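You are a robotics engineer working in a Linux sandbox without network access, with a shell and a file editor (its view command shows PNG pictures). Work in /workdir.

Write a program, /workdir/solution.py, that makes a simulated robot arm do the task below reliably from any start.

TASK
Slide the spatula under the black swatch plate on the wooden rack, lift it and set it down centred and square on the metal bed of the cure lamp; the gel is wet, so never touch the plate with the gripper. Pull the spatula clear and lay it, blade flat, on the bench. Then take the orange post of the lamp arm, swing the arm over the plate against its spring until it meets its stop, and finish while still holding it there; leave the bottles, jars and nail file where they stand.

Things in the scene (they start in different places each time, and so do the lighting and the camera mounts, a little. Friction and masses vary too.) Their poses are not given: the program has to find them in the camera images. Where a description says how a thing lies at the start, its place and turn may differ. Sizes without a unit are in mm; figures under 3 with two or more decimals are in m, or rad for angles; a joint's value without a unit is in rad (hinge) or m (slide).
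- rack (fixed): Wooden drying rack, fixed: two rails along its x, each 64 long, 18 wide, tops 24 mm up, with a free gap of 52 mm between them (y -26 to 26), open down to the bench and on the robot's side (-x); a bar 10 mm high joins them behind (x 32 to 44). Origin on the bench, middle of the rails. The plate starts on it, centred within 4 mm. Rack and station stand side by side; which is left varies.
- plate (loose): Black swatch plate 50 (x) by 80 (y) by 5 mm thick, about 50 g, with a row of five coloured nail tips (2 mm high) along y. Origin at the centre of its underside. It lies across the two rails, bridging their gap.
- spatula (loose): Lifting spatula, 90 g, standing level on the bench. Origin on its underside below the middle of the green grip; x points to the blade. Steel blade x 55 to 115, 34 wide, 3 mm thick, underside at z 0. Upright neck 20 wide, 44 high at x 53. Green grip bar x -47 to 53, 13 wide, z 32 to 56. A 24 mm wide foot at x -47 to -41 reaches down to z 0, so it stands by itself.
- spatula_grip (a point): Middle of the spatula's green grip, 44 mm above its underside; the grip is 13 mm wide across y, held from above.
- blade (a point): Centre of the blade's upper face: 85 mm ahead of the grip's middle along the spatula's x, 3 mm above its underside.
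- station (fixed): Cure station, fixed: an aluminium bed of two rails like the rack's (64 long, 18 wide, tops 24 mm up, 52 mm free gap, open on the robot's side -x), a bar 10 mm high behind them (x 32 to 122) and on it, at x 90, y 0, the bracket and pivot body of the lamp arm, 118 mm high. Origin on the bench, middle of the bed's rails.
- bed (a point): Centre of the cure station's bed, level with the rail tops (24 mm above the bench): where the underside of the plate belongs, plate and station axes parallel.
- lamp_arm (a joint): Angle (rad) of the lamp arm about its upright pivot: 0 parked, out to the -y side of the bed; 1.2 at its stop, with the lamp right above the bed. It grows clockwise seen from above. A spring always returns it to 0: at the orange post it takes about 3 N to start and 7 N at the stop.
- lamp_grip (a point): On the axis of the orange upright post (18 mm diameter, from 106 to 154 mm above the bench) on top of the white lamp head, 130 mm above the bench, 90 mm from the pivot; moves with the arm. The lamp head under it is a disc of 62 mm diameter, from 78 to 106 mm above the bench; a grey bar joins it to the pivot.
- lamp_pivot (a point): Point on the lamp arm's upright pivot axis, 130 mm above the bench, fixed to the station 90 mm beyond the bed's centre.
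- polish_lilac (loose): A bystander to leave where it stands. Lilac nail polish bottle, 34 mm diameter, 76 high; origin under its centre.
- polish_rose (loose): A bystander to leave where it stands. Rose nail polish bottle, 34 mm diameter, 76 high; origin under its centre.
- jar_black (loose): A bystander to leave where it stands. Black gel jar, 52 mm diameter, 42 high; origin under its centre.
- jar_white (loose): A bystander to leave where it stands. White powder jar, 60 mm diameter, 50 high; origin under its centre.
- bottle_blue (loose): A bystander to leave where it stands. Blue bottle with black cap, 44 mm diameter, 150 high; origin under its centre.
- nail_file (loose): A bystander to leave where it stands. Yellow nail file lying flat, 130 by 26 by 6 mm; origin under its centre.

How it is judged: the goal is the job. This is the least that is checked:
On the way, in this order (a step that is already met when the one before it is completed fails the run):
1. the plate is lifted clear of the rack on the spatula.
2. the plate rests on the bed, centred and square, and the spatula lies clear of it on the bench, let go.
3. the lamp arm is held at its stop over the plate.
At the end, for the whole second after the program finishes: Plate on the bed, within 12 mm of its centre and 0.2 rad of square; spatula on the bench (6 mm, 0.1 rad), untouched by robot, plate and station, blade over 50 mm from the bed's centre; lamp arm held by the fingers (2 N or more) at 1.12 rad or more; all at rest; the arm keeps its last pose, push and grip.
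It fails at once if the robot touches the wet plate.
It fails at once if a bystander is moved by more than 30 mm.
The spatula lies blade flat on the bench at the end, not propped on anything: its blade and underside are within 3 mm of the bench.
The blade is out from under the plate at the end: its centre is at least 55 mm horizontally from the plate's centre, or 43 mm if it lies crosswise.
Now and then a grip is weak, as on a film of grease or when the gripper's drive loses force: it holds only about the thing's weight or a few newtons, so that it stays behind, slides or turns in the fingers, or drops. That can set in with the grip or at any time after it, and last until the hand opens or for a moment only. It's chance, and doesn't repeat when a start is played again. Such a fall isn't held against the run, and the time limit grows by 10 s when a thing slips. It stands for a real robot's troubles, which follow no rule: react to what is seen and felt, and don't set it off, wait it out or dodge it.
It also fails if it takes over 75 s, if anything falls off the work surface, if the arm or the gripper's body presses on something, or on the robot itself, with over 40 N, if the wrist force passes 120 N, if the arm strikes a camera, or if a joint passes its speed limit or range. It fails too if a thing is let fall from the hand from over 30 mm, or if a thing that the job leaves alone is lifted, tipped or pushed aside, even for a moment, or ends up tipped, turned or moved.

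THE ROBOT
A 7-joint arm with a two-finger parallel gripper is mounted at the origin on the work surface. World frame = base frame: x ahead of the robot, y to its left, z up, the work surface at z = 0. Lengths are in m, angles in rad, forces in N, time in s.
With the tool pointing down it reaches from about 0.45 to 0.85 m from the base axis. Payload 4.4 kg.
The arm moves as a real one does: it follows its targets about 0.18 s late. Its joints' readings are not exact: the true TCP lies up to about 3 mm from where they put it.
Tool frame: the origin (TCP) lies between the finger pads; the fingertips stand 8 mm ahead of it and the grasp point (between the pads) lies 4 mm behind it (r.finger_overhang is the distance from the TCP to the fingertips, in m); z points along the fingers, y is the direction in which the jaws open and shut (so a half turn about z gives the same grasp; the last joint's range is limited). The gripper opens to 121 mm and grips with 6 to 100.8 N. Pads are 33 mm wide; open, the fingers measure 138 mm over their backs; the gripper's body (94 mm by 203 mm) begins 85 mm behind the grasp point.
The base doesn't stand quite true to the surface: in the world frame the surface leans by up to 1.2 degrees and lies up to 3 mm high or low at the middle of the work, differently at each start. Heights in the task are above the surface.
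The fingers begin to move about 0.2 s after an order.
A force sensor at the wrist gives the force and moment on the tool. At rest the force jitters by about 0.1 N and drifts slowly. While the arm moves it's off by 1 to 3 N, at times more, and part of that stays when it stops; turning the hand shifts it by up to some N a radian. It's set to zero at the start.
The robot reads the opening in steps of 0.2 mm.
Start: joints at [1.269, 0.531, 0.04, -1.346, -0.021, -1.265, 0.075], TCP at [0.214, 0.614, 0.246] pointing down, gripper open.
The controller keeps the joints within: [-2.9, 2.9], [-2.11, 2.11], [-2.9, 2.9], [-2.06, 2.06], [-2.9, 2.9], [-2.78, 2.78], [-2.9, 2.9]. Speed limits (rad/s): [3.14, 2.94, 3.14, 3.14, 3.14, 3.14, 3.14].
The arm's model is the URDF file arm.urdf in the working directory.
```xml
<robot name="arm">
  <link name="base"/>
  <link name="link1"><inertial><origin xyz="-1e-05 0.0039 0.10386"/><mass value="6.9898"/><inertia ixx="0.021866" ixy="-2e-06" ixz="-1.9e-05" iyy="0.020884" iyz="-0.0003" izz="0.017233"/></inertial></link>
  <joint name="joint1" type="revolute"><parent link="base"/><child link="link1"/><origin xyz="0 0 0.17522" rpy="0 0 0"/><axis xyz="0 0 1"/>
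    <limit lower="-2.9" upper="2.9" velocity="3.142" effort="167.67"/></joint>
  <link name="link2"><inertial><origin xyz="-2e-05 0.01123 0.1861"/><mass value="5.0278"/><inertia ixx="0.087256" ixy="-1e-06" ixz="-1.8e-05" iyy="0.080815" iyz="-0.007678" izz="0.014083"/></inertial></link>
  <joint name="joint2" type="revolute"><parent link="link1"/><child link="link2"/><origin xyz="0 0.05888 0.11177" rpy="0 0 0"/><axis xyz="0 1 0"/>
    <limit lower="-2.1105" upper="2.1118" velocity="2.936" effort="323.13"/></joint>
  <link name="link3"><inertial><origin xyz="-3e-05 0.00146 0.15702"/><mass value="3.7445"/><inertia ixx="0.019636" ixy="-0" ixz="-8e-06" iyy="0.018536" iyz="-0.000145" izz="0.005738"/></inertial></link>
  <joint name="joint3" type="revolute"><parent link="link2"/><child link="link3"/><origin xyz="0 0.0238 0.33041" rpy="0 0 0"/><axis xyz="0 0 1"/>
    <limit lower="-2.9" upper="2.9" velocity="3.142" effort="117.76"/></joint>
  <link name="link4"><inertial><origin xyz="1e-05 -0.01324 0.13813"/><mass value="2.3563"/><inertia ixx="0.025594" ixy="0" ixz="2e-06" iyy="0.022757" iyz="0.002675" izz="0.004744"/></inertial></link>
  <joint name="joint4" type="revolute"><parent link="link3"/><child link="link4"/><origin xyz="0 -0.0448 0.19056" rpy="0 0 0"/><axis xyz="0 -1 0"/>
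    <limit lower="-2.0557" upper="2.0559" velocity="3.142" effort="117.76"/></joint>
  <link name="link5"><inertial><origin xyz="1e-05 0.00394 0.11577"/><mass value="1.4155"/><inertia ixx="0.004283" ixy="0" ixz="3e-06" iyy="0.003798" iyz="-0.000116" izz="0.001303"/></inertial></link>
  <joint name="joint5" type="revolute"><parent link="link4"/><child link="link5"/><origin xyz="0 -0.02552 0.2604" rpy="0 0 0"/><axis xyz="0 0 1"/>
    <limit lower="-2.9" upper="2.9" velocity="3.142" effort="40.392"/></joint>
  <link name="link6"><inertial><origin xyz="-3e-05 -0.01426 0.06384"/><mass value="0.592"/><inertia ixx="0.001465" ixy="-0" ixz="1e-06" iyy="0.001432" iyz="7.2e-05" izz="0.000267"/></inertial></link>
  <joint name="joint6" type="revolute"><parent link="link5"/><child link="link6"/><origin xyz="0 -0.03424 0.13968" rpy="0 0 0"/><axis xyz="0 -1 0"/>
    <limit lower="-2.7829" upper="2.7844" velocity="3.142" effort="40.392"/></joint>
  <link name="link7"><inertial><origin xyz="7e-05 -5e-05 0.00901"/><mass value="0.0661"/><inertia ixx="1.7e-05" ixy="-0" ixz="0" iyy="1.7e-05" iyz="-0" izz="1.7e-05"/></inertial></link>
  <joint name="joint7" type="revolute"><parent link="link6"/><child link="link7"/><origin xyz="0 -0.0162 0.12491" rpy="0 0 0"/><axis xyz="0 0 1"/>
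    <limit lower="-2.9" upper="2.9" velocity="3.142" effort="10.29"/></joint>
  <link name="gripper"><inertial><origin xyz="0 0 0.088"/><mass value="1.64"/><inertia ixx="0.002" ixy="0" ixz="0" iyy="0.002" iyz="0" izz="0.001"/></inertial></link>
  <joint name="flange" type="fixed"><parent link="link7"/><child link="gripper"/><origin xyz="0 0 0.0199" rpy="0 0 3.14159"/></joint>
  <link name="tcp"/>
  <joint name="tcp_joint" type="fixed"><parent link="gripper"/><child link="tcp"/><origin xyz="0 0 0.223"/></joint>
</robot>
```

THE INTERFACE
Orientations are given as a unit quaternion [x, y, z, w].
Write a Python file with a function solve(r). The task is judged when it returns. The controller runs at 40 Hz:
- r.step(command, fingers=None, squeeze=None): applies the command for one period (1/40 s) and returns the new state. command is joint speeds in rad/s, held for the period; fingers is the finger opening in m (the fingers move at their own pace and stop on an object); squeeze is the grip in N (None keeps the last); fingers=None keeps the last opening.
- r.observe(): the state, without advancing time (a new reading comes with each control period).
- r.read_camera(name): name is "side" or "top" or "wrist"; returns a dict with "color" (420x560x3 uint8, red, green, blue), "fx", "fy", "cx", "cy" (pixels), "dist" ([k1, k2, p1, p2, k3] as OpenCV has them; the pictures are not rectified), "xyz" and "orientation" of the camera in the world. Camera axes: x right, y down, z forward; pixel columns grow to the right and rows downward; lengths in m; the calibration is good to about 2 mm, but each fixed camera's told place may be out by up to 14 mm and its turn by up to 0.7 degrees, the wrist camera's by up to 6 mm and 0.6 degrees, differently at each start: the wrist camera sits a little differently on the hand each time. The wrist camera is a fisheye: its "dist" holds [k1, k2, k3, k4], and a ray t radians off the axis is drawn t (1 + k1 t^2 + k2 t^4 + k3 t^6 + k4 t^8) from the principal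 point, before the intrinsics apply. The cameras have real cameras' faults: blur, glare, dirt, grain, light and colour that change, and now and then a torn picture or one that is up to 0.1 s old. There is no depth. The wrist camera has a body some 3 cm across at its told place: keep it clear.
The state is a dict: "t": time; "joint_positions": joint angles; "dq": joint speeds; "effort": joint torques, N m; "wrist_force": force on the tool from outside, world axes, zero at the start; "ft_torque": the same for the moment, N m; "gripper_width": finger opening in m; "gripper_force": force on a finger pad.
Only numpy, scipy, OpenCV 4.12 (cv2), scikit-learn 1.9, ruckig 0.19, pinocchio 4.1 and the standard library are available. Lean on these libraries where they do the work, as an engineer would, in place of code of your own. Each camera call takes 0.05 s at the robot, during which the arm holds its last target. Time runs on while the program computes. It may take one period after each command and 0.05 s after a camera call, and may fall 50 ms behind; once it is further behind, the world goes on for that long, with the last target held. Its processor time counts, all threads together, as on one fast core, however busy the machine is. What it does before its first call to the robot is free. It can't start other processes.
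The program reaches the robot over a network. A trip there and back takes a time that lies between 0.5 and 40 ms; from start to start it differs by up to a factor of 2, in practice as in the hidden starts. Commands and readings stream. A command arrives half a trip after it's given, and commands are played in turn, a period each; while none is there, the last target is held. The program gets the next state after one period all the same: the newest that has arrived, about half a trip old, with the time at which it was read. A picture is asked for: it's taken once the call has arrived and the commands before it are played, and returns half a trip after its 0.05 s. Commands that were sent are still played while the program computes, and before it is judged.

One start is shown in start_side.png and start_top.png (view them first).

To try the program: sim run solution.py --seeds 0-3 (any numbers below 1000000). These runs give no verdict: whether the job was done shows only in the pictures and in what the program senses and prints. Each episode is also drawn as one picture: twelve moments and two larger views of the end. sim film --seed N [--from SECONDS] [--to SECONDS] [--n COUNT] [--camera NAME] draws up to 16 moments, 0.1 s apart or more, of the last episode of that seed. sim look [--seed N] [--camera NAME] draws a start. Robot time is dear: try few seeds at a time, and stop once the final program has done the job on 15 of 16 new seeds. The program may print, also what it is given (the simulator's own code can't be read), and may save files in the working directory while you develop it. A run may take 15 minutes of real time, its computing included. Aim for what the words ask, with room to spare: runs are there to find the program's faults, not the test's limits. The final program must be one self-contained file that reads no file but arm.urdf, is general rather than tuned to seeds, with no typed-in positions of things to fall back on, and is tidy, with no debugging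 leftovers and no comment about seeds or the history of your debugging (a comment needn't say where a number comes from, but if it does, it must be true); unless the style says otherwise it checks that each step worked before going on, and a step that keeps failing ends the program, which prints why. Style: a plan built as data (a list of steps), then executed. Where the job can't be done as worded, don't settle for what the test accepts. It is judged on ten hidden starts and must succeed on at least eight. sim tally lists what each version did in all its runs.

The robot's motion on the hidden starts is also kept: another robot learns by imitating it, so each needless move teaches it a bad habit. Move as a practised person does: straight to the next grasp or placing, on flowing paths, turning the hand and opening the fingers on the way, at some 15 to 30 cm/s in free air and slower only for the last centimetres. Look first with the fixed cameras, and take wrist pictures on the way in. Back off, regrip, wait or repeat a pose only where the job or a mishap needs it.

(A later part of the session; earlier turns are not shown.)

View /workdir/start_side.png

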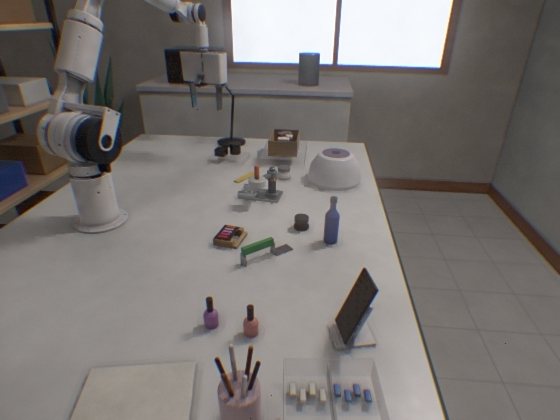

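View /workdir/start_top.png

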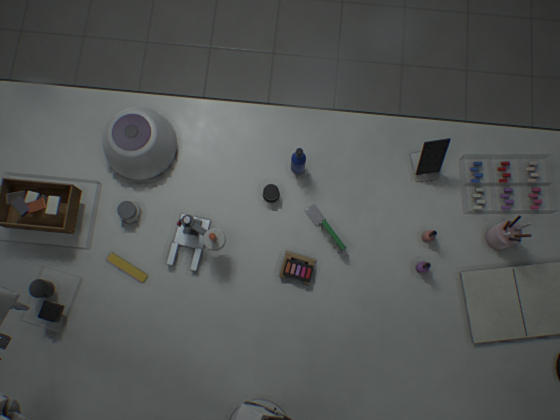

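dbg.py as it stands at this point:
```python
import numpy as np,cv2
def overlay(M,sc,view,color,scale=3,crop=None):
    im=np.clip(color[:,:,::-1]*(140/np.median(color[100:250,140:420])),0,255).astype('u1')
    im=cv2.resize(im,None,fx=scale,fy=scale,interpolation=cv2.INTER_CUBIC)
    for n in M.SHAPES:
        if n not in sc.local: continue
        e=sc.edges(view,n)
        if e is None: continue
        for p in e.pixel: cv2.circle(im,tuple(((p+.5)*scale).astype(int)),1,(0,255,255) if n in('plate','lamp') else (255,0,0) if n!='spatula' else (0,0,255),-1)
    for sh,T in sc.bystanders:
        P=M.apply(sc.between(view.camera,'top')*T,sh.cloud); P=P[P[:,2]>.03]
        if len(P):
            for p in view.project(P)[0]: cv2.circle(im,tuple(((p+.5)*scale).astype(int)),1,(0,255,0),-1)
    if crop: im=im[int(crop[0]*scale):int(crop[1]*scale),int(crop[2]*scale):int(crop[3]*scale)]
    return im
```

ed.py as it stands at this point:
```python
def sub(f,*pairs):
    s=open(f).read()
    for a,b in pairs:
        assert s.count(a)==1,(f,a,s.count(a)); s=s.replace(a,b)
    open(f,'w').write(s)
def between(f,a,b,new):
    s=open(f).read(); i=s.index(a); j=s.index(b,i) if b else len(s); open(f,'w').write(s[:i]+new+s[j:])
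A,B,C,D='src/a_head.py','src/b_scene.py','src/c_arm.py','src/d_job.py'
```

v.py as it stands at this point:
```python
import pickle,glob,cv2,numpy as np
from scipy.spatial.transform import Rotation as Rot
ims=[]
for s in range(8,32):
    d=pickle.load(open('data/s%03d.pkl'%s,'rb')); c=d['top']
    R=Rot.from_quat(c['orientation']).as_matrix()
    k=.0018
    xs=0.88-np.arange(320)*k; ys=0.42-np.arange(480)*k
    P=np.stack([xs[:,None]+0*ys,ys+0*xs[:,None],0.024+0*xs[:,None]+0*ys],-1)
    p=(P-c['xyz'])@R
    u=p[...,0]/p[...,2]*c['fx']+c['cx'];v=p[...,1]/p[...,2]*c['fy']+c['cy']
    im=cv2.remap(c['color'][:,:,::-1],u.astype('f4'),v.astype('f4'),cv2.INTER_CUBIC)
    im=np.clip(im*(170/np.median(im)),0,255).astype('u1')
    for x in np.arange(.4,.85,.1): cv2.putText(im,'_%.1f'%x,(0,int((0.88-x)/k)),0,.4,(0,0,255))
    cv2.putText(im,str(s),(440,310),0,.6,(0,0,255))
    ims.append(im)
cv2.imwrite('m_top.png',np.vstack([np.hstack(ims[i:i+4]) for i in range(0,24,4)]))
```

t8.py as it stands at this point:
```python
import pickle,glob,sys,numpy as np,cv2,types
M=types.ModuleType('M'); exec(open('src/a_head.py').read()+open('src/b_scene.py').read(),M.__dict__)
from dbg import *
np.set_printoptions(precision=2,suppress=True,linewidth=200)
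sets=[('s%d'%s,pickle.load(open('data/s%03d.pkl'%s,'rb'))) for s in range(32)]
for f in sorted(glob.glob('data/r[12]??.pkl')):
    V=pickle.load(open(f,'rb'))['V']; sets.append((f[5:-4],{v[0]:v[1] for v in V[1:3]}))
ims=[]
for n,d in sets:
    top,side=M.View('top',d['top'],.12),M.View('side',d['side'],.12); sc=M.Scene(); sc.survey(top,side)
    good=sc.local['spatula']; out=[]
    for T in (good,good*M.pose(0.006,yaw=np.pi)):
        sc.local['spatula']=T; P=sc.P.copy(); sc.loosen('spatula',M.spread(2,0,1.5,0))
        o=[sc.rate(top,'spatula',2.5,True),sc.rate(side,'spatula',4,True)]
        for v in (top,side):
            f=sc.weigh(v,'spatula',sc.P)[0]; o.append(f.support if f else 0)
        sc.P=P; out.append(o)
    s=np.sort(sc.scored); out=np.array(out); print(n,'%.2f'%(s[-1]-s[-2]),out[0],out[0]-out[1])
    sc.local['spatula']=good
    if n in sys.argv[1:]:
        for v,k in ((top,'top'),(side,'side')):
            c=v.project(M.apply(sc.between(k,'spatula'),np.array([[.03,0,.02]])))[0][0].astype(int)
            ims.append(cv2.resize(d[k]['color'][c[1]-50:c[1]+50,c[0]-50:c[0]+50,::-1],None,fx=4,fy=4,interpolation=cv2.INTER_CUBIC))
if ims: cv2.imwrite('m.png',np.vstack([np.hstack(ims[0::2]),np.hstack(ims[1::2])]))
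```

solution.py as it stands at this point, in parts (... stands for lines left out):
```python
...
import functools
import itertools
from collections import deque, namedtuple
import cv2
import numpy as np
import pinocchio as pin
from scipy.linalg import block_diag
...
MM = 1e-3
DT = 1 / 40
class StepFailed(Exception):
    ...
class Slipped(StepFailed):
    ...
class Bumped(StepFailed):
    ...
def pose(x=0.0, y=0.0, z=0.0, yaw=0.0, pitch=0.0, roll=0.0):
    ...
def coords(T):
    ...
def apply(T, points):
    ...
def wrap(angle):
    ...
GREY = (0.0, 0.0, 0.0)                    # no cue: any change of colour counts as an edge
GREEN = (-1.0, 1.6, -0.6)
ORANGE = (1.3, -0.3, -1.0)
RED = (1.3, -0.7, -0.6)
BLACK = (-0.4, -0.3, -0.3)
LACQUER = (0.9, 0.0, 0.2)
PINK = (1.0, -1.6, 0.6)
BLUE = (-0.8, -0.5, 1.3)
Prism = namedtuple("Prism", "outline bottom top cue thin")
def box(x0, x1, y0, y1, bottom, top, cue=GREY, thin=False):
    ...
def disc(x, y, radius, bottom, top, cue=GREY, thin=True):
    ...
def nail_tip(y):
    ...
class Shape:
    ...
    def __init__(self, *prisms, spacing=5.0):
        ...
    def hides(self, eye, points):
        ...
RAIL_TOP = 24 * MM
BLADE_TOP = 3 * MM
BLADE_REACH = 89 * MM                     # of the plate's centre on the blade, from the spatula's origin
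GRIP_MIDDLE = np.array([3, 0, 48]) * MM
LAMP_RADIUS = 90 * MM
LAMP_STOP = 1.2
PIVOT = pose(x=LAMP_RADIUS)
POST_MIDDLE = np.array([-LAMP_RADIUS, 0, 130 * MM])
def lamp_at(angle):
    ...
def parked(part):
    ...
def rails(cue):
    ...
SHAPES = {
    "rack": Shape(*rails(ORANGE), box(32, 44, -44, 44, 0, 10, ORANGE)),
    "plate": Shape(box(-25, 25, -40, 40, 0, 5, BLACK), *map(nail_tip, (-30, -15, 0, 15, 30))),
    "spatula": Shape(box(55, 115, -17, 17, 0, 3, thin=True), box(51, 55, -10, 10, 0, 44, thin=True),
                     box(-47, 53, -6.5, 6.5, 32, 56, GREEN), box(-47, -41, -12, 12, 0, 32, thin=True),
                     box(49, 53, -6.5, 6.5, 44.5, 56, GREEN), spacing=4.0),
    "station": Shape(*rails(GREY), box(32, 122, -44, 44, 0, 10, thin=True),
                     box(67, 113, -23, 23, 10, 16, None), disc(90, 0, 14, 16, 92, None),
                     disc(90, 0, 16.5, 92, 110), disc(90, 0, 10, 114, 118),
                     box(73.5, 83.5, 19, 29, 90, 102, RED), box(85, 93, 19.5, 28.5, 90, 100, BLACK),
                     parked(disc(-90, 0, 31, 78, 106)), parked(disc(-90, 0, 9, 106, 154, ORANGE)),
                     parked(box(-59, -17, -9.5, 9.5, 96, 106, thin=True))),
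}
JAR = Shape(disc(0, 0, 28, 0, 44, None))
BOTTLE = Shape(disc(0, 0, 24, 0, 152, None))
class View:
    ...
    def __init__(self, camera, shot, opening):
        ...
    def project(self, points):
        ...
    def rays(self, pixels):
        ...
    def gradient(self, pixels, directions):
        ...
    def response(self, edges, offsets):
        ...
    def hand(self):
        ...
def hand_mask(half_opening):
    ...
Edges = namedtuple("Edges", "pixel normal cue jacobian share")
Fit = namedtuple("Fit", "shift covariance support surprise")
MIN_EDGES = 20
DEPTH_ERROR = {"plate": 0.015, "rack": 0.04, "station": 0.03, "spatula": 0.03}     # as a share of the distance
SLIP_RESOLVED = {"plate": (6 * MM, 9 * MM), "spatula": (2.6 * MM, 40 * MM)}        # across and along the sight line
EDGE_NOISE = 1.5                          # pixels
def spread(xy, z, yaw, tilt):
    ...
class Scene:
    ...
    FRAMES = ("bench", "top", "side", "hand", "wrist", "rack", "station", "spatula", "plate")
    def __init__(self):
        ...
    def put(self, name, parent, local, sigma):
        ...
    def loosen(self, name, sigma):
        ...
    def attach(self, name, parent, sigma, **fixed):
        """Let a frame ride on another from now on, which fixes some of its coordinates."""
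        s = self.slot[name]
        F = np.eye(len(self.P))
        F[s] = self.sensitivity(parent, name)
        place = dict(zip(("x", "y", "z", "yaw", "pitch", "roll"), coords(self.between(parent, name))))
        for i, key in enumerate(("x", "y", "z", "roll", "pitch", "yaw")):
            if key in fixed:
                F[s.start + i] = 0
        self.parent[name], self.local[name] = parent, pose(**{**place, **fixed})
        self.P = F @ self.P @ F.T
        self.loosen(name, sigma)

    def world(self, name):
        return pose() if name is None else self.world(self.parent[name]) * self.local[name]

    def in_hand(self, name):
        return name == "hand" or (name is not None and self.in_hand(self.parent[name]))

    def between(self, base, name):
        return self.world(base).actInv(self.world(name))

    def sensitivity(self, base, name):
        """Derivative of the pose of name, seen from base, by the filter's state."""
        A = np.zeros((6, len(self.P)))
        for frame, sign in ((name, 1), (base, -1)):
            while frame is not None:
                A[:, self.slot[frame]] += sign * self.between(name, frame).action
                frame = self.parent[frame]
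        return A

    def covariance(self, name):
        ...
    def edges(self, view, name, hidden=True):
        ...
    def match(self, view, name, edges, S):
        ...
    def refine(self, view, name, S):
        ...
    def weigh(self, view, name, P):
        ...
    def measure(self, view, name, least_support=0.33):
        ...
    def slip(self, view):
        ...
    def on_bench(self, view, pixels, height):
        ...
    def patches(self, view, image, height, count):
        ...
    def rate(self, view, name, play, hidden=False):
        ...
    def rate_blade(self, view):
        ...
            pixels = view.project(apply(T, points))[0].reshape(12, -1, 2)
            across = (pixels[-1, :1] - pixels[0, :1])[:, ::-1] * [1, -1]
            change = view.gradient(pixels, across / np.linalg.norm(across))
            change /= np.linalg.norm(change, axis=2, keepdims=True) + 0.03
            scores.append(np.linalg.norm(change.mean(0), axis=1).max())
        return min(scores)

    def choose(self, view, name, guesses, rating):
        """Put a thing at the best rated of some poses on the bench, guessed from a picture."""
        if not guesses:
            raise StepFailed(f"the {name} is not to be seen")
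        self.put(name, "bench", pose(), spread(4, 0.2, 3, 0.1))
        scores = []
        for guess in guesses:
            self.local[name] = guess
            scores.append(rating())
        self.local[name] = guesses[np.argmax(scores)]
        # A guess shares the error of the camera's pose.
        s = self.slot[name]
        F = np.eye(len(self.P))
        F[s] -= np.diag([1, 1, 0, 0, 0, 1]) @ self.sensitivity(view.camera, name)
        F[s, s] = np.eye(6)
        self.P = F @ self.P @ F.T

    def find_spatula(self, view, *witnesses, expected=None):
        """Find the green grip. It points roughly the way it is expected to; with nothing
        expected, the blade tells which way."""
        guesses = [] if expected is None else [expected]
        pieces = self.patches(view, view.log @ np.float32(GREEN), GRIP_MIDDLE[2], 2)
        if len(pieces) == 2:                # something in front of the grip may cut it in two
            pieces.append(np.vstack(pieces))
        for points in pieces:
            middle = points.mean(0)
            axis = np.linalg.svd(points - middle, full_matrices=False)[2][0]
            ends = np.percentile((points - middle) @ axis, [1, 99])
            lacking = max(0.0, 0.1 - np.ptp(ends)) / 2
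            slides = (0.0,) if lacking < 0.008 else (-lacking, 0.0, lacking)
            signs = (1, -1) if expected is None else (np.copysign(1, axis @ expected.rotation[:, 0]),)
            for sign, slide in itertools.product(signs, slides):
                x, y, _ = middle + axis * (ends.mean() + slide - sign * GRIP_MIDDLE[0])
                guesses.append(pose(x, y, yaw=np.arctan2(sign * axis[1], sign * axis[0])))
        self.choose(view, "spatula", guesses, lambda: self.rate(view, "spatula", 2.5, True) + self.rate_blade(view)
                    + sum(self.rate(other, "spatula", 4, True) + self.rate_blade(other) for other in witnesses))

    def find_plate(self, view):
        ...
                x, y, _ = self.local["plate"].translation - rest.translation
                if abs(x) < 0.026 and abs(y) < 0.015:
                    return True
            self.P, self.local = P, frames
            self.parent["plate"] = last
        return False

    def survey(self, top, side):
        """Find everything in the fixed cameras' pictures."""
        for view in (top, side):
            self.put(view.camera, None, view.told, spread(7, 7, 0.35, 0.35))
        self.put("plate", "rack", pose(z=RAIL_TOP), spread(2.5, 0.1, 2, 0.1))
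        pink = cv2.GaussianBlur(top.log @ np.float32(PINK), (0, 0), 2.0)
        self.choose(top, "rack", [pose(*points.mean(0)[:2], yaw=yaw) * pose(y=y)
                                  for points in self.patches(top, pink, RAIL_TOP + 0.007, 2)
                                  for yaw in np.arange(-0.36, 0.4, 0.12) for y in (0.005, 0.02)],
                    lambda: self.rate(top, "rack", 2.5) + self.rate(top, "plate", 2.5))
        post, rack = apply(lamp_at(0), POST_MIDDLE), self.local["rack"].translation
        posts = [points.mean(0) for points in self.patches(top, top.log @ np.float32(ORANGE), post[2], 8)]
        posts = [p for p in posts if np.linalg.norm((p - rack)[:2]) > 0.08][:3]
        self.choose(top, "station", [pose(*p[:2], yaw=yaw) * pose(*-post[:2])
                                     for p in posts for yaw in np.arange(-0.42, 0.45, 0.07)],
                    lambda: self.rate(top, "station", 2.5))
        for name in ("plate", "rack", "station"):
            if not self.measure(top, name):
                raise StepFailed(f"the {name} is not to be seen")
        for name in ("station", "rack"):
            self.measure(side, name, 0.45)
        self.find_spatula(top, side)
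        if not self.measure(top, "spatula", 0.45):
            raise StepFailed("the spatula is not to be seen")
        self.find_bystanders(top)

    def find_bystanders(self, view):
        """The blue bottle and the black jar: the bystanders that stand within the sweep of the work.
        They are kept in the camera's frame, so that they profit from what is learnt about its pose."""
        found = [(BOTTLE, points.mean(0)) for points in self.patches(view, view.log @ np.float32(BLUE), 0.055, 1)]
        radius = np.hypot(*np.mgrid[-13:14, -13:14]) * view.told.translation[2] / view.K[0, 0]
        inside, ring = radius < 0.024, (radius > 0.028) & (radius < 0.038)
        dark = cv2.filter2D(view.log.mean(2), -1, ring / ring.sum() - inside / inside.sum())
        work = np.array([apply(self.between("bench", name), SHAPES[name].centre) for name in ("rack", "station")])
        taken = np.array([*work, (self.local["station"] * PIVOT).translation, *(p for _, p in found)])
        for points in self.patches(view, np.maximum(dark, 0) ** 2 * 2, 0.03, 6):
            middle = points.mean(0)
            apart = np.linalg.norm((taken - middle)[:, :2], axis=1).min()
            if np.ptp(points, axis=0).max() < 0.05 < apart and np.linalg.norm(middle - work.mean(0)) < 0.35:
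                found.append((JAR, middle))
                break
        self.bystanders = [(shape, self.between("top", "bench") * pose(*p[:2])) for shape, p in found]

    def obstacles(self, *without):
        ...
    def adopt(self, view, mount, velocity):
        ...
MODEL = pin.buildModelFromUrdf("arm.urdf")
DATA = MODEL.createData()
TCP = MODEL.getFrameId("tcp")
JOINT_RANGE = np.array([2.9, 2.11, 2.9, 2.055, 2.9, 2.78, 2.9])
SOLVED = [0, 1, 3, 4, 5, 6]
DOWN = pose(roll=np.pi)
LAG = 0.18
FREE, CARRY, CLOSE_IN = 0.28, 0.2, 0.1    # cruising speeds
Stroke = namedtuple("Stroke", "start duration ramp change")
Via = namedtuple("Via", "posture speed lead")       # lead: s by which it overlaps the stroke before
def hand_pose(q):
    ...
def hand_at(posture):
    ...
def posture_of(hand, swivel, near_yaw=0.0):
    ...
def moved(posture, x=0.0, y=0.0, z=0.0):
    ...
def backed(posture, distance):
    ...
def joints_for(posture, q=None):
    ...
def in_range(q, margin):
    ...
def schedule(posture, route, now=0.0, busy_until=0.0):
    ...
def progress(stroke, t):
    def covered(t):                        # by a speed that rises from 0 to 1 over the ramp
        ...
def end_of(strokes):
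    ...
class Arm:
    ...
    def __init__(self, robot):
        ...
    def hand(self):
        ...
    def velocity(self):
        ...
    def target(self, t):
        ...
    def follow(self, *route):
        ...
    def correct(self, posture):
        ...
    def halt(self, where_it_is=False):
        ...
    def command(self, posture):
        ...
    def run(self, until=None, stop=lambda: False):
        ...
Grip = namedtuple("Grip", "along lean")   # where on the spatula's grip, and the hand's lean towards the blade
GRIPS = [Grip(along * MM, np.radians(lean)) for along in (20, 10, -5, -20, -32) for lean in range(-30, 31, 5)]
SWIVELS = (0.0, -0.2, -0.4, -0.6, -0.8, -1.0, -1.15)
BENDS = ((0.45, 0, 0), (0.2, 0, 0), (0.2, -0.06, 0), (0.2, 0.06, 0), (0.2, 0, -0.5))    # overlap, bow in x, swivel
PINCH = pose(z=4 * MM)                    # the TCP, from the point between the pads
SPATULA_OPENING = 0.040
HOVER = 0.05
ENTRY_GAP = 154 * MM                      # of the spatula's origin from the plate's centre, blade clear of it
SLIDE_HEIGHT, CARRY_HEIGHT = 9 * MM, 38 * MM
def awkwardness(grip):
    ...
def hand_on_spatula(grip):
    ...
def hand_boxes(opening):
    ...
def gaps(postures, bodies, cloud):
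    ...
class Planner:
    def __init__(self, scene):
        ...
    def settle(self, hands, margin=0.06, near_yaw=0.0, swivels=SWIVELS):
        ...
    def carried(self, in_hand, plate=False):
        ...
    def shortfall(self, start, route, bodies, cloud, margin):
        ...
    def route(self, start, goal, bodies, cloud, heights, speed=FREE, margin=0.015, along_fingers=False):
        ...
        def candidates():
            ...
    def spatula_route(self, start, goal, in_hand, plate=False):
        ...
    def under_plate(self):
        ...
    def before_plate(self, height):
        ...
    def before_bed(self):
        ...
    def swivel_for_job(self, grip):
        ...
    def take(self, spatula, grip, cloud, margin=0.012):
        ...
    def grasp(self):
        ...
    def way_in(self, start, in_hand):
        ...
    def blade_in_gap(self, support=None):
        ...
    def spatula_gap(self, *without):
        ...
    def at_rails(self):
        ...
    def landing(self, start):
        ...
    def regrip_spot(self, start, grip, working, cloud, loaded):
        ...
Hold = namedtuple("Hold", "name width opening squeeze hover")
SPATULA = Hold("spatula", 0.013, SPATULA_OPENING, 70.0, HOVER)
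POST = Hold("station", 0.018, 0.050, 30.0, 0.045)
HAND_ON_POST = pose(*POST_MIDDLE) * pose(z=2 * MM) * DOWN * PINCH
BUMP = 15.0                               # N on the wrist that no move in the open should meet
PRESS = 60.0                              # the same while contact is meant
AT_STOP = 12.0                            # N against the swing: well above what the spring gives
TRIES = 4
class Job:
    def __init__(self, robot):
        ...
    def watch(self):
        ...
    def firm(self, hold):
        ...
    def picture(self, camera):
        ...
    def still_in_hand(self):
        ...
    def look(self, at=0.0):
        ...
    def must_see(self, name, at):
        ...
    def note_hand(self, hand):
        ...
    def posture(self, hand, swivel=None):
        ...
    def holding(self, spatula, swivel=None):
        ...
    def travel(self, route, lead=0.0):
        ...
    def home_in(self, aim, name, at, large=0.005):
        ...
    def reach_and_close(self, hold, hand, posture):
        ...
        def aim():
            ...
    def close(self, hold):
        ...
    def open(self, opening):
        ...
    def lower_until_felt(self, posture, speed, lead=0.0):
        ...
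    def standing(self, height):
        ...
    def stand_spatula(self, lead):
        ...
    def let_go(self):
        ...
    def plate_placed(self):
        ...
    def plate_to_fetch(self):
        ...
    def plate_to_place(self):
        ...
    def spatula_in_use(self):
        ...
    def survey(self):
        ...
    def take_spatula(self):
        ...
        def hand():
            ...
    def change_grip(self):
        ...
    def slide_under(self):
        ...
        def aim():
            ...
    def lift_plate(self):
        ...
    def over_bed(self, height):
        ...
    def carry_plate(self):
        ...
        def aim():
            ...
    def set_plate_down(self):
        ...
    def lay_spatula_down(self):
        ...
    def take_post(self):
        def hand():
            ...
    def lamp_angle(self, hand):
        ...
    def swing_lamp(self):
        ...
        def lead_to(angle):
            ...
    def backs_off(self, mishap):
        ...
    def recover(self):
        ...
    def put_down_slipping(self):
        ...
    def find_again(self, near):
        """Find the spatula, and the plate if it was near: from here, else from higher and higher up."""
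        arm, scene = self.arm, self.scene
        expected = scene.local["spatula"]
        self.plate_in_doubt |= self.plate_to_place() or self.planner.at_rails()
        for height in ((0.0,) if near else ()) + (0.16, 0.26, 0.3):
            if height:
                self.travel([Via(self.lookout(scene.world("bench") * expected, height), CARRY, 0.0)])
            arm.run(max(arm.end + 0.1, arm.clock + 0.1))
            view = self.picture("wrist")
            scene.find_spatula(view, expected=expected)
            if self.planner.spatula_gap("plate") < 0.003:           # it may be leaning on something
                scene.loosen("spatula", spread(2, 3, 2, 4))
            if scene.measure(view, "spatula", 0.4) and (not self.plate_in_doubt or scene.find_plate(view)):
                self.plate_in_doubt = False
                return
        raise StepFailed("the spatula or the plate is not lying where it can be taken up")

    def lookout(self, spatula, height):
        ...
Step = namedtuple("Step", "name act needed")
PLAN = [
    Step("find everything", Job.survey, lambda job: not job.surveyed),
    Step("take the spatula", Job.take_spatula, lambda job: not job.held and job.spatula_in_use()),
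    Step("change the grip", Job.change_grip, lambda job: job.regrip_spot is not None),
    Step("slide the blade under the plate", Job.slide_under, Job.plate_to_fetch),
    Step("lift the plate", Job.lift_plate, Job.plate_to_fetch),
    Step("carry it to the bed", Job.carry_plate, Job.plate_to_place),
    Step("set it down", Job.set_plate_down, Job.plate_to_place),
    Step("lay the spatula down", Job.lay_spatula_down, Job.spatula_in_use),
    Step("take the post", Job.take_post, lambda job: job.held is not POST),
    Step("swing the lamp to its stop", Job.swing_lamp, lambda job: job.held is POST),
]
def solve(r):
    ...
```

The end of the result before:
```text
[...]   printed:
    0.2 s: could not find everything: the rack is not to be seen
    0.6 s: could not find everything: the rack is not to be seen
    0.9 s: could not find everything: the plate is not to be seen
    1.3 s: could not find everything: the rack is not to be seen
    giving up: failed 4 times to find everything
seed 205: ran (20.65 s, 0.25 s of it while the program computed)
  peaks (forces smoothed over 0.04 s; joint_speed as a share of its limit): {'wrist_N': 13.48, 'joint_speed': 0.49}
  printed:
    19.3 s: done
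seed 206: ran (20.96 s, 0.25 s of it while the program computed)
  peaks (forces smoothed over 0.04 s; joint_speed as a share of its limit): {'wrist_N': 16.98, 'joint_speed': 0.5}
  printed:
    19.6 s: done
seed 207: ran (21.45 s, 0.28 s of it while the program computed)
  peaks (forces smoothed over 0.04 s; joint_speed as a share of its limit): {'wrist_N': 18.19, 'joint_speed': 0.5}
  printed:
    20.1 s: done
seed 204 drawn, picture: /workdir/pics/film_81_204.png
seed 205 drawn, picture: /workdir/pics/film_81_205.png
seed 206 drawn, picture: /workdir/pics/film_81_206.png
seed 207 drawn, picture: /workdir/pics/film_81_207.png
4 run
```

```bash
cd /workdir && cat cap.py; sim run cap.py --seeds 204 | tail -4; ls -t data | head -3
```

View /workdir/pics/film_77_201.png

```text
import numpy as np, pickle, time, os
def solve(r):
    d={n:r.read_camera(n) for n in ['top','side','wrist']}
    d['s']=r.observe()
    name='data/start_%d.pkl'%(time.time()*1e6)
    pickle.dump(d,open(name,'wb')); print(name)
  peaks (forces smoothed over 0.04 s; joint_speed as a share of its limit): {'wrist_N': 0.02, 'joint_speed': 0.0}
  printed:
    data/start_1799220327687945.pkl
1 run
start_1799220327687945.pkl
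r117.pkl
r116.pkl
```

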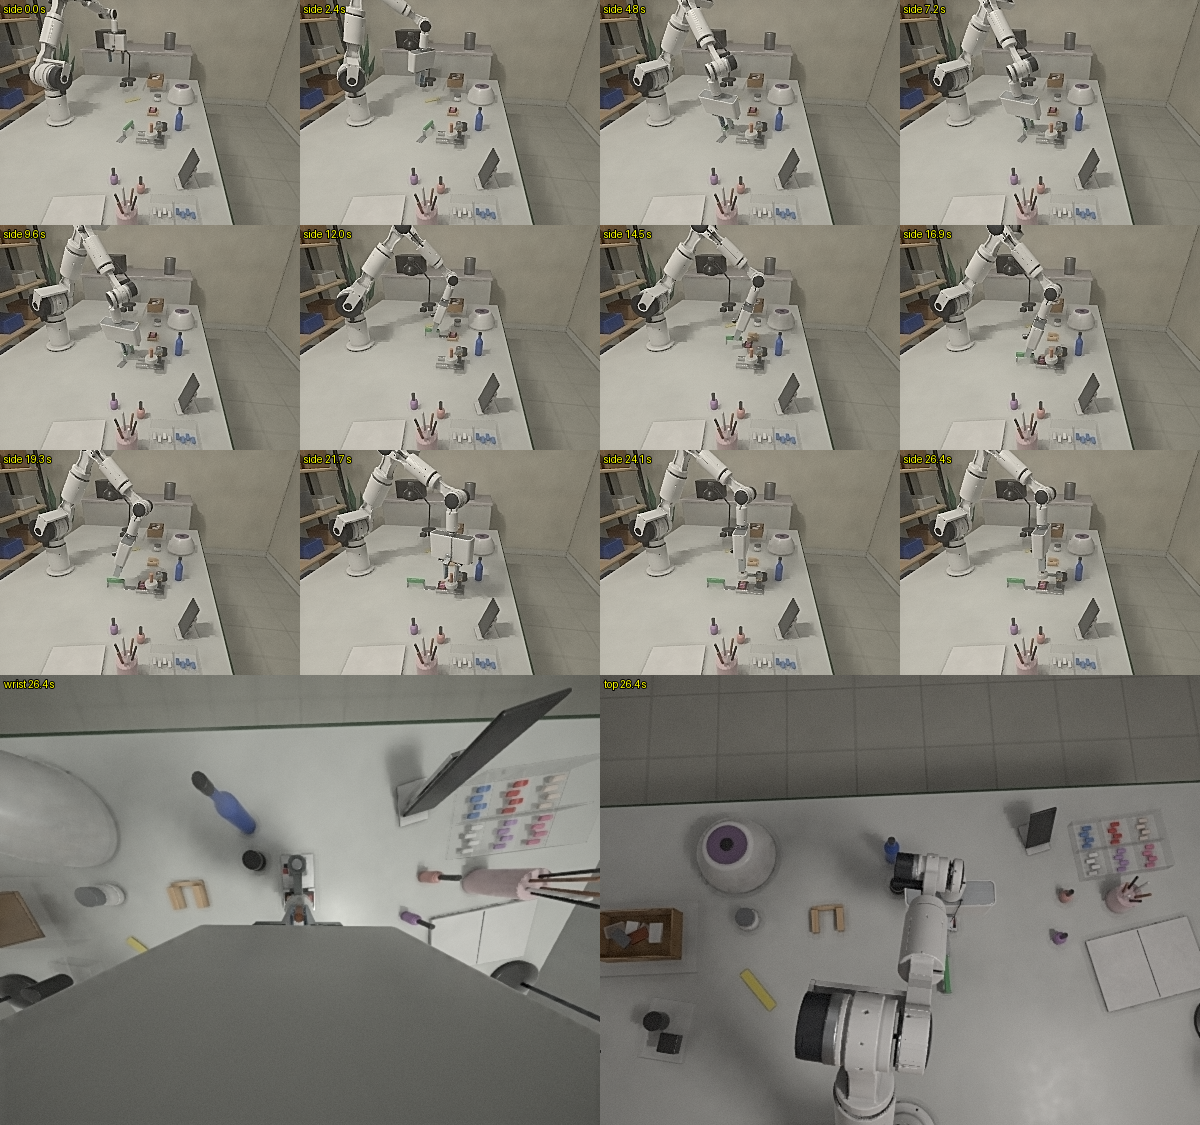

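```bash
cd /workdir && mv data/start_1799220327687945.pkl data/s204.pkl && cat > t10.py <<'E'
import pickle,sys,numpy as np,cv2
import solution as M
from dbg import *
np.set_printoptions(precision=2,suppress=True,linewidth=200)
d=pickle.load(open('data/s204.pkl','rb'))
o=M.Scene.refine
def rf(self,v,n,S):
    f=o(self,v,n,S); print(n,f and (f.support,f.surprise)); return f
M.Scene.refine=rf
oc=M.Scene.choose
def ch(self,v,n,g,r):
    s=[]
    oc(self,v,n,g,lambda:(s.append(r()),s[-1])[1]); print(n,np.array(s),M.coords(self.local[n]))
M.Scene.choose=ch
v=M.View('top',d['top'],.12); sc=M.Scene()
try: sc.survey(v,M.View('side',d['side'],.12))
except M.StepFailed as e: print(e)
pink=cv2.GaussianBlur(v.log@np.float32(M.PINK),(0,0),2.0)
cv2.imwrite('m.png',np.hstack([cv2.resize(d['top']['color'][110:310,160:410,::-1],None,fx=3,fy=3),overlay(M,sc,v,d['top']['color'],3,(110,310,160,410)),cv2.cvtColor(cv2.resize(np.clip(pink[110:310,160:410]*300+60,0,255).astype(np.uint8),None,fx=3,fy=3),8)]))
E
python t10.py
```

View /workdir/m.png

```text
rack [0.31 0.27 0.3  0.25 0.34 0.25 0.37 0.26 0.36 0.26 0.3  0.27 0.32 0.26 0.19 0.23 0.21 0.23 0.29 0.31 0.28 0.3  0.21 0.29 0.21 0.29 0.22 0.28] [ 0.72 -0.11  0.    0.   -0.    0.  ]
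station [0.38 0.38 0.38 0.53 0.63 0.68 0.57 0.51 0.48 0.44 0.43 0.43 0.4  0.18 0.18 0.18 0.19 0.19 0.18 0.19 0.18 0.2  0.19 0.19 0.18 0.17 0.27 0.27 0.27 0.24 0.24 0.25 0.25 0.23 0.22 0.22 0.21 0.2  0.19] [ 0.62 -0.13  0.   -0.07  0.    0.  ]
plate None
the plate is not to be seen
```

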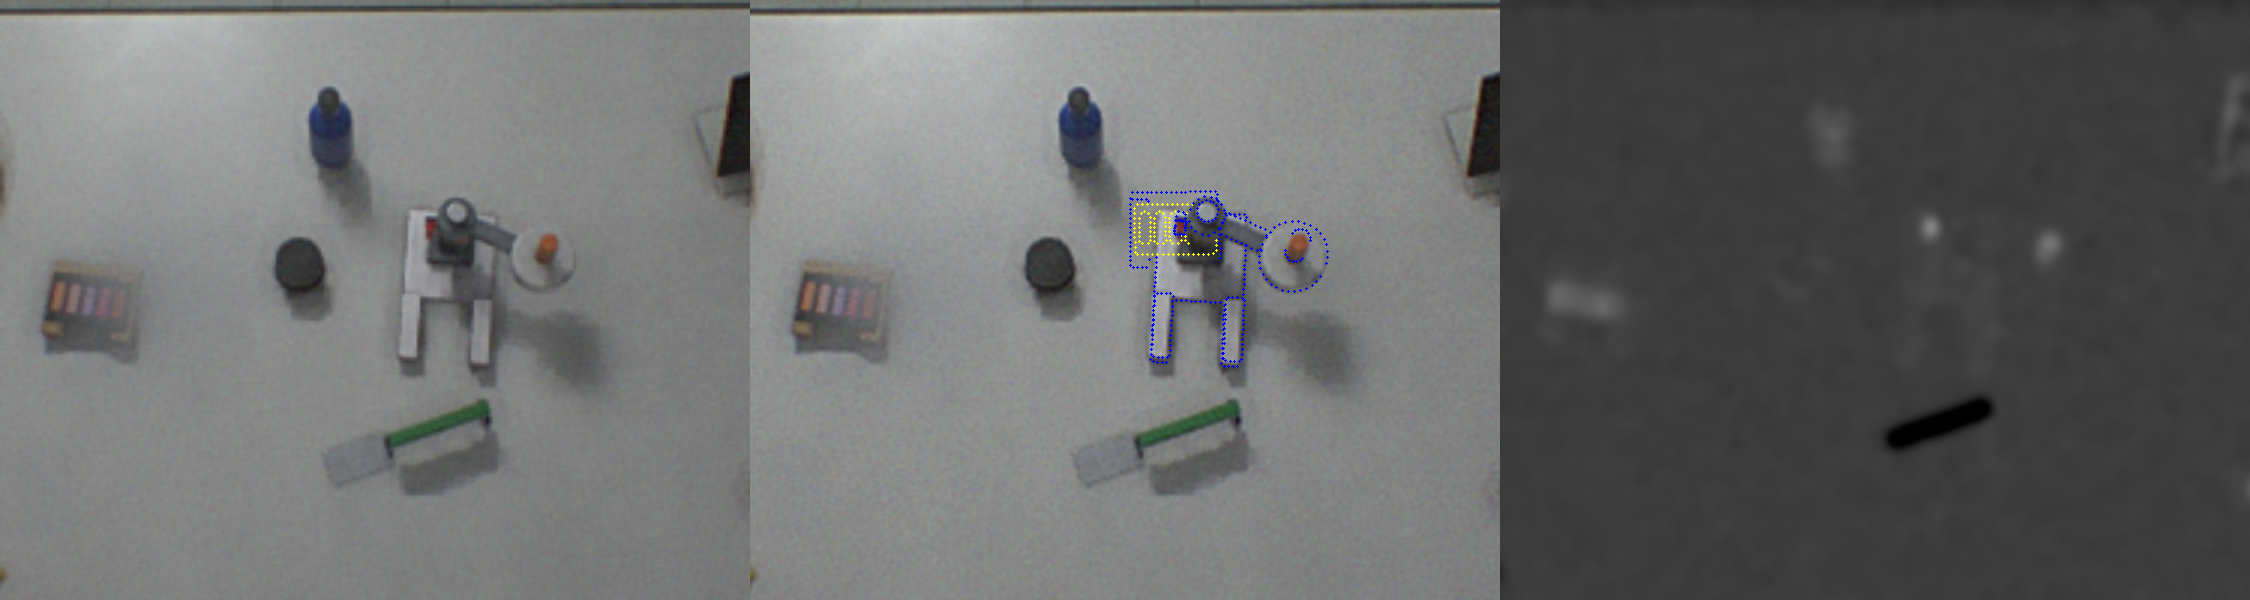

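```bash
cd /workdir && cat > t11.py <<'E'
import pickle,sys,time,numpy as np,cv2,types,copy
M=types.ModuleType('M'); exec(open('src/a_head.py').read()+open('src/b_scene.py').read(),M.__dict__)
np.set_printoptions(precision=2,suppress=True,linewidth=200)
fits=[]
o=M.Scene.refine
def rf(self,v,n,S):
    f=o(self,v,n,S); fits.append('%s:%s %.2f/%.0f'%(v.camera[0],n[:3],f.support,f.surprise) if f else n+' none'); return f
M.Scene.refine=rf
def run(d):
    fits.clear(); sc=M.Scene(); v=M.View('top',d['top'],.12); sc.survey(v,M.View('side',d['side'],.12)); return sc,v
alpha=float(sys.argv[1]); rng=np.random.default_rng(0); bad=0; T=[]
try: sc,_=run(pickle.load(open('data/s204.pkl','rb'))); print('204',fits)
except M.StepFailed as e: print('204',e,fits)
for s in range(32):
    d=pickle.load(open('data/s%03d.pkl'%s,'rb')); t=time.process_time(); ref,v=run(d); T.append(time.process_time()-t)
    for name,p in (('rack',[0,0,.03]),('station',M.apply(M.lamp_at(0),M.POST_MIDDLE)),('station',[.03,0,.02]),('spatula',[.03,0,.03])):
        c=v.project(M.apply(ref.between('top',name),np.array([p])))[0][0]+rng.normal(0,4,2)
        yy,xx=np.mgrid[:420,:560]; a=(alpha*np.exp(-((xx-c[0])**2+(yy-c[1])**2)/2/22**2))[...,None]
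        im=d['top']['color'].astype(float); grey=np.median(im[100:250,140:420].reshape(-1,3),0)*.95
        e=copy.deepcopy(d); e['top']['color']=np.clip(im*(1-a)+a*grey+rng.normal(0,2.5,im.shape)*np.sqrt(a),0,255).astype(np.uint8)
        try:
            sc,_=run(e); err=[ref.world(n).actInv(sc.world(n)) for n in ('rack','station','spatula')]
            err=np.array([[np.linalg.norm(x.translation)*1e3,abs(M.coords(x)[3])*57] for x in err])
            if err[:,0].max()>12 or err[:,1].max()>6: bad+=1; print(s,name,'WRONG',err.ravel(),fits)
        except M.StepFailed as x: bad+=1; print(s,name,x,fits)
print('bad',bad,'of 128; time',np.mean(T))
E
export OMP_NUM_THREADS=1; python t11.py 0.7 | cut -c1-170 | tail -40
python -c "
import pickle;d=pickle.load(open('data/s204.pkl','rb'));print(d['top']['color'][209,170:215,1], d['top']['color'][200,240:275,1])"
```

```text
13 spatula WRONG [  0.87   0.02   1.32   0.     7.05 178.7 ] ['t:pla 0.92/0', 't:rac 0.69/1', 't:sta 0.79/1', 's:sta 0.71/4', 's:rac 0.59/4', 't:spa 0.50/12']
14 rack the plate is not to be seen ['t:pla 0.20/7']
14 station the station is not to be seen ['t:pla 0.88/1', 't:rac 0.68/3', 't:sta 0.21/10']
15 rack the plate is not to be seen ['t:pla 0.24/4']
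15 station the station is not to be seen ['t:pla 0.88/1', 't:rac 0.71/2', 't:sta 0.21/2']
15 spatula the spatula is not to be seen ['t:pla 0.88/1', 't:rac 0.71/2', 't:sta 0.80/0', 's:sta 0.78/1', 's:rac 0.36/0', 't:spa 0.39/1']
16 rack the plate is not to be seen ['t:pla 0.32/10']
16 station the station is not to be seen ['t:pla 0.89/1', 't:rac 0.72/2', 't:sta 0.27/5']
17 rack the plate is not to be seen ['t:pla 0.30/2']
17 station the station is not to be seen ['t:pla 0.89/0', 't:rac 0.60/2', 't:sta 0.11/3']
18 rack the rack is not to be seen ['t:pla 0.61/0', 't:rac 0.32/2']
19 rack the plate is not to be seen ['t:pla 0.21/3']
19 station the station is not to be seen ['t:pla 0.88/1', 't:rac 0.70/3', 't:sta 0.25/3']
20 rack the rack is not to be seen ['t:pla 0.49/0', 't:rac 0.26/0']
21 station the station is not to be seen ['t:pla 0.87/1', 't:rac 0.66/2', 't:sta 0.12/2']
21 spatula the spatula is not to be seen ['t:pla 0.87/1', 't:rac 0.65/2', 't:sta 0.74/1', 's:sta 0.74/5', 's:rac 0.52/0', 't:spa 0.40/0']
22 rack the plate is not to be seen ['t:pla 0.29/6']
22 station the station is not to be seen ['t:pla 0.88/1', 't:rac 0.63/1', 't:sta 0.29/5']
22 spatula the spatula is not to be seen ['t:pla 0.88/1', 't:rac 0.63/1', 't:sta 0.74/1', 's:sta 0.63/2', 's:rac 0.55/1']
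23 rack the rack is not to be seen ['t:pla 0.49/0', 't:rac 0.32/1']
23 station the station is not to be seen ['t:pla 0.87/0', 't:rac 0.67/2', 't:sta 0.17/4']
24 rack the plate is not to be seen ['t:pla 0.26/4']
24 station the station is not to be seen ['t:pla 0.93/4', 't:rac 0.72/1', 't:sta 0.13/3']
25 rack the rack is not to be seen ['t:pla 0.42/1', 't:rac 0.02/0']
25 station the station is not to be seen ['t:pla 0.84/1', 't:rac 0.72/1', 't:sta 0.23/1']
26 rack the plate is not to be seen ['t:pla 0.30/2']
26 station the station is not to be seen ['t:pla 0.91/0', 't:rac 0.67/2', 't:sta 0.19/5']
27 rack the plate is not to be seen ['t:pla 0.23/1']
27 station the station is not to be seen ['t:pla 0.90/0', 't:rac 0.69/1', 't:sta 0.12/3']
28 rack the rack is not to be seen ['t:pla 0.42/4', 't:rac 0.01/0']
28 station the station is not to be seen ['t:pla 0.90/0', 't:rac 0.68/1', 't:sta 0.22/2']
28 spatula the spatula is not to be seen ['t:pla 0.85/1', 't:rac 0.59/1', 't:sta 0.82/1', 's:sta 0.68/1', 's:rac 0.51/1', 't:spa 0.38/1']
29 rack the plate is not to be seen ['t:pla 0.32/1']
29 station the station is not to be seen ['t:pla 0.90/0', 't:rac 0.65/3', 't:sta 0.17/2']
29 spatula the spatula is not to be seen ['t:pla 0.90/0', 't:rac 0.64/3', 't:sta 0.71/1', 's:sta 0.58/2', 's:rac 0.47/1', 't:spa 0.44/1']
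30 rack the plate is not to be seen ['t:pla 0.31/2']
30 station the station is not to be seen ['t:pla 0.92/0', 't:rac 0.68/2', 't:sta 0.25/3']
30 spatula the spatula is not to be seen ['t:pla 0.90/0', 't:rac 0.66/1', 't:sta 0.75/1', 's:sta 0.77/1', 's:rac 0.52/1', 't:spa 0.42/1']
31 station the rack is not to be seen ['t:pla 0.89/0', 'rack none']
bad 59 of 128; time 0.2728002884687502
[134 131 130 127 126 102  70  61  95 102  96  74  76 108 112 112  89  79
 106 114 112 102  93  99 102 101 101 103 104 104 109 104 105 104 115 113
 116 122 119 121 130 132 131 129 128] [143 142 139 142 132 138 137 135 137 132 120  92  56  57  59  58  60  57
  56  55  52  49  53  55  51  50  57  39  80 118 124 127 133 138 135]
```

```bash
cd /workdir && cp -r src src_v2 && python - <<'E'
from ed import *
between(B,'    def survey(self, top, side):','    def find_bystanders','''    def survey(self, top, side):
        """Find everything from above. What a smudge or glare hides there is then looked for from
        the side, the other things having shown how that camera stands."""
        for view in (top, side):
            self.put(view.camera, None, view.told, spread(7, 7, 0.35, 0.35))
        missed = [name for name in ("station", "rack", "spatula") if not self.locate(name, top, side)]
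        for name in missed:
            if not self.locate(name, side, top):
                raise StepFailed(f"the {name} is not to be seen")
        self.find_bystanders(top)

    def locate(self, name, view, witness):
        """Guess a thing's pose from one picture and fit it to both. False if it does not show clearly."""
        known = self.P.copy(), dict(self.local)
        guess = {"station": self.guess_station, "rack": self.guess_rack, "spatula": self.guess_spatula}[name]
        if not (guess(view, witness) and self.measure(view, "plate" if name == "rack" else name, 0.52)):
            self.P, self.local = known
            return False
        if name == "rack":
            self.measure(view, name, 0.45)
        self.measure(witness, name, 0.45)
        return True

''')
between(B,'    def choose(self, view,','        self.put(name, "bench"','''    def choose(self, view, name, guesses, rating):
        """Put a thing at the best rated of some poses on the bench, guessed from a picture; False if there are none."""
        if not guesses:
            return False
''')
sub(B,('''        self.P = F @ self.P @ F.T

    def find_spatula(self, view, *witnesses, expected=None):''','''        self.P = F @ self.P @ F.T
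        return True

    def guess_station(self, view, witness):
        """Find the orange post, and turn the station about it."""
        post = apply(lamp_at(0), POST_MIDDLE)
        guesses = [pose(*points.mean(0)[:2], yaw=yaw) * pose(*-post[:2])
                   for points in self.patches(view, view.log @ np.float32(ORANGE), post[2], 4)
                   for yaw in np.arange(-0.42, 0.45, 0.07)]
        return self.choose(view, "station", guesses, lambda: self.rate(view, "station", 2.5))

    def guess_rack(self, view, witness):
        """Find the pink nail tips on the plate."""
        self.put("plate", "rack", pose(z=RAIL_TOP), spread(2.5, 0.1, 2, 0.1))
        pink = cv2.GaussianBlur(view.log @ np.float32(PINK), (0, 0), 2.0)
        guesses = [pose(*points.mean(0)[:2], yaw=yaw) * pose(y=y)
                   for points in self.patches(view, pink, RAIL_TOP + 0.007, 3)
                   for yaw in np.arange(-0.36, 0.4, 0.12) for y in (0.005, 0.02)]
        return self.choose(view, "rack", guesses, lambda: self.rate(view, "rack", 2.5) + self.rate(view, "plate", 2.5))

    def guess_spatula(self, view, *witnesses, expected=None):'''),
('''        self.choose(view, "spatula", guesses, lambda: self.rate(view, "spatula", 2.5, True) + self.rate_blade(view)
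                    + sum(self.rate(other, "spatula", 4, True) + self.rate_blade(other) for other in witnesses))''',
'''        plays = [(view, 2.5)] + [(other, 4) for other in witnesses]
        return self.choose(view, "spatula", guesses,
                           lambda: sum(self.rate(v, "spatula", play, True) + self.rate_blade(v) for v, play in plays))'''))
sub(D,("scene.find_spatula","scene.guess_spatula"))
E
export OMP_NUM_THREADS=1; python t11.py 0.7 | cut -c1-220 | tail -40
```

```text
204 ['t:sta 0.79/1', 's:sta 0.66/1', 't:pla 0.59/1', 't:rac 0.31/1', 's:rac 0.53/1', 't:spa 0.68/1', 's:spa 0.77/1']
0 rack the rack is not to be seen ['t:sta 0.68/1', 's:sta 0.64/7', 'plate none', 't:spa 0.78/0', 's:spa 0.62/2', 's:pla 0.44/1']
9 rack the rack is not to be seen ['t:sta 0.76/1', 's:sta 0.74/7', 't:pla 0.41/2', 't:spa 0.86/0', 's:spa 0.66/1', 's:pla 0.40/2']
10 rack the rack is not to be seen ['t:sta 0.78/0', 's:sta 0.57/2', 'plate none', 't:spa 0.85/0', 's:spa 0.70/1', 's:pla 0.50/0']
13 rack the rack is not to be seen ['t:sta 0.82/1', 's:sta 0.71/4', 't:pla 0.27/0', 't:spa 0.65/1', 's:spa 0.68/1', 's:pla 0.48/0']
15 rack the rack is not to be seen ['t:sta 0.80/0', 's:sta 0.78/1', 'plate none', 't:spa 0.66/1', 's:spa 0.70/0', 's:pla 0.46/0']
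19 rack WRONG [12.58  1.24  5.64  0.04  5.71  0.05] ['t:sta 0.73/1', 's:sta 0.73/2', 't:pla 0.24/6', 't:spa 0.82/1', 's:spa 0.76/1', 's:pla 0.62/1', 's:rac 0.60/2', 't:rac 0.41/0']
26 rack the rack is not to be seen ['t:sta 0.67/1', 's:sta 0.72/2', 't:pla 0.30/2', 't:spa 0.88/0', 's:spa 0.76/1', 's:pla 0.51/1']
bad 7 of 128; time 0.30535505903125
```

```bash
cd /workdir && python - <<'E'
from ed import *
sub(B,("self.locate(name, top, side)]","self.locate(name, top, side, 0.52)]"),("self.locate(name, side, top):","self.locate(name, side, top, 0.39):"),
("def locate(self, name, view, witness):","def locate(self, name, view, witness, least_support):"),
('else name, 0.52)):','else name, least_support)):'))
E
export OMP_NUM_THREADS=1; for a in 0.5 0.85; do python t11.py $a | cut -c1-220 | tail -12 & done; wait
cat > t12.py <<'E'
import pickle,glob,numpy as np,types
np.set_printoptions(precision=1,suppress=True,linewidth=200)
Ms=[]
for d in ('src_v2','src'):
    M=types.ModuleType('M'); exec(open(d+'/a_head.py').read()+open(d+'/b_scene.py').read(),M.__dict__); Ms.append(M)
E=[]
for f in sorted(glob.glob('data/r[12]??.pkl')):
    V=pickle.load(open(f,'rb'))['V']; d={v[0]:v[1] for v in V[1:3]}
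    k=max(i for i in range(3,len(V)) if V[i][3] and all(v[3] and v[3][1].get('spatula')=='bench' for v in V[3:i+1]))
    L=V[k][3][0]; truth=L['bench']*L['spatula']; e=[]
    for M in Ms:
        sc=M.Scene(); sc.survey(M.View('top',d['top'],.12),M.View('side',d['side'],.12))
        x=truth.actInv(sc.world('spatula')); e+=[np.linalg.norm(x.translation[:2])*1e3,abs(M.coords(x)[3])*57, 3e3*np.sqrt(np.trace(sc.covariance('spatula')[:2,:2])),len(sc.bystanders)]
    E.append(e)
print(np.array(E)); print(np.mean(E,0))
W=[]
for s in range(32):
    d=pickle.load(open('data/s%03d.pkl'%s,'rb')); S=[]
    for M in Ms: sc=M.Scene(); sc.survey(M.View('top',d['top'],.12),M.View('side',d['side'],.12)); S.append(sc)
    W.append([[np.linalg.norm(x.translation)*1e3,abs(M.coords(x)[3])*57] for x in [S[0].world(n).actInv(S[1].world(n)) for n in ('rack','station','spatula')]])
print(np.max(W,0))
E
python t12.py
```

```text
204 ['t:sta 0.79/1', 's:sta 0.66/1', 't:pla 0.59/1', 't:rac 0.31/1', 's:rac 0.53/1', 't:spa 0.68/1', 's:spa 0.77/1']
bad 0 of 128; time 0.3132364309375
204 ['t:sta 0.79/1', 's:sta 0.66/1', 't:pla 0.59/1', 't:rac 0.31/1', 's:rac 0.53/1', 't:spa 0.68/1', 's:spa 0.77/1']
0 station WRONG [ 4.5   0.03 72.76 22.99  4.11  0.33] ['t:sta 0.16/1', 't:pla 0.73/2', 't:rac 0.49/2', 's:rac 0.47/3', 't:spa 0.80/0', 's:spa 0.60/2', 's:sta 0.44/3', 't:sta 0.17/6']
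0 station WRONG [ 4.07  0.03 72.77 23.    3.71  0.24] ['t:sta 0.48/1', 't:pla 0.73/2', 't:rac 0.49/2', 's:rac 0.47/3', 't:spa 0.80/0', 's:spa 0.60/2', 's:sta 0.44/3', 't:sta 0.13/6']
17 rack the rack is not to be seen ['t:sta 0.75/2', 's:sta 0.60/5', 't:pla 0.30/2', 't:spa 0.89/0', 's:spa 0.67/2', 's:pla 0.35/1']
18 station WRONG [ 9.38  0.09 12.    0.07  9.36  0.04] ['t:sta 0.24/6', 't:pla 0.89/0', 't:rac 0.68/2', 's:rac 0.55/1', 't:spa 0.89/0', 's:spa 0.77/2', 's:sta 0.79/1', 't:sta 0.55/4']
19 rack WRONG [12.45  1.24  5.61  0.05  5.49  0.05] ['t:sta 0.73/1', 's:sta 0.73/2', 't:pla 0.25/6', 't:spa 0.81/1', 's:spa 0.76/1', 's:pla 0.62/1', 's:rac 0.60/2', 't:rac 0.30/0']
24 spatula WRONG [  3.59   0.05   6.03   0.35   9.49 178.15] ['t:sta 0.78/1', 's:sta 0.72/4', 't:pla 0.93/4', 't:rac 0.71/1', 's:rac 0.49/1', 't:spa 0.43/0', 's:spa 0.56/2', 't:spa 0.53/1']
bad 6 of 128; time 0.31372746759375036
[[16.1  0.4 38.9  2.  13.4  0.5 37.2  2. ]
 [ 5.7  1.  37.4  2.   5.7  0.5 35.8  2. ]
 [ 3.5  0.4 38.6  2.   3.7  0.4 37.1  2. ]
 [30.3  0.3 37.2  2.  28.   0.4 35.7  2. ]
 [16.9  0.2 39.4  2.  16.5  0.1 37.8  2. ]
 [17.8  1.  39.   2.  15.8  0.6 36.3  2. ]
 [ 7.   0.4 37.8  2.   6.8  0.5 36.5  2. ]
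 [12.7  0.2 38.4  2.  13.2  0.6 37.2  2. ]
 [ 6.5  0.4 37.1  2.   6.6  0.3 35.6  2. ]
 [ 9.9  0.3 37.2  2.   7.6  0.5 36.   2. ]
 [ 9.8  0.  39.   2.   8.3  0.3 37.3  2. ]
 [ 6.2  0.5 38.7  2.   6.3  0.4 37.5  2. ]
 [ 9.8  1.9 38.8  2.   9.1  2.1 37.5  2. ]
 [ 2.   0.2 39.4  2.   2.8  0.4 36.3  2. ]
 [ 6.2  0.5 38.2  2.   5.9  0.5 36.3  2. ]
 [ 3.   0.3 37.2  1.   2.3  0.1 36.4  1. ]
 [18.2  0.8 38.8  2.  17.7  0.7 37.8  2. ]
 [ 7.7  0.5 38.5  2.   7.3  0.8 37.   2. ]]
[10.5  0.5 38.3  1.9  9.8  0.5 36.7  1.9]
[[1.5 0.2]
 [1.6 0.8]
 [2.5 0.7]]
```

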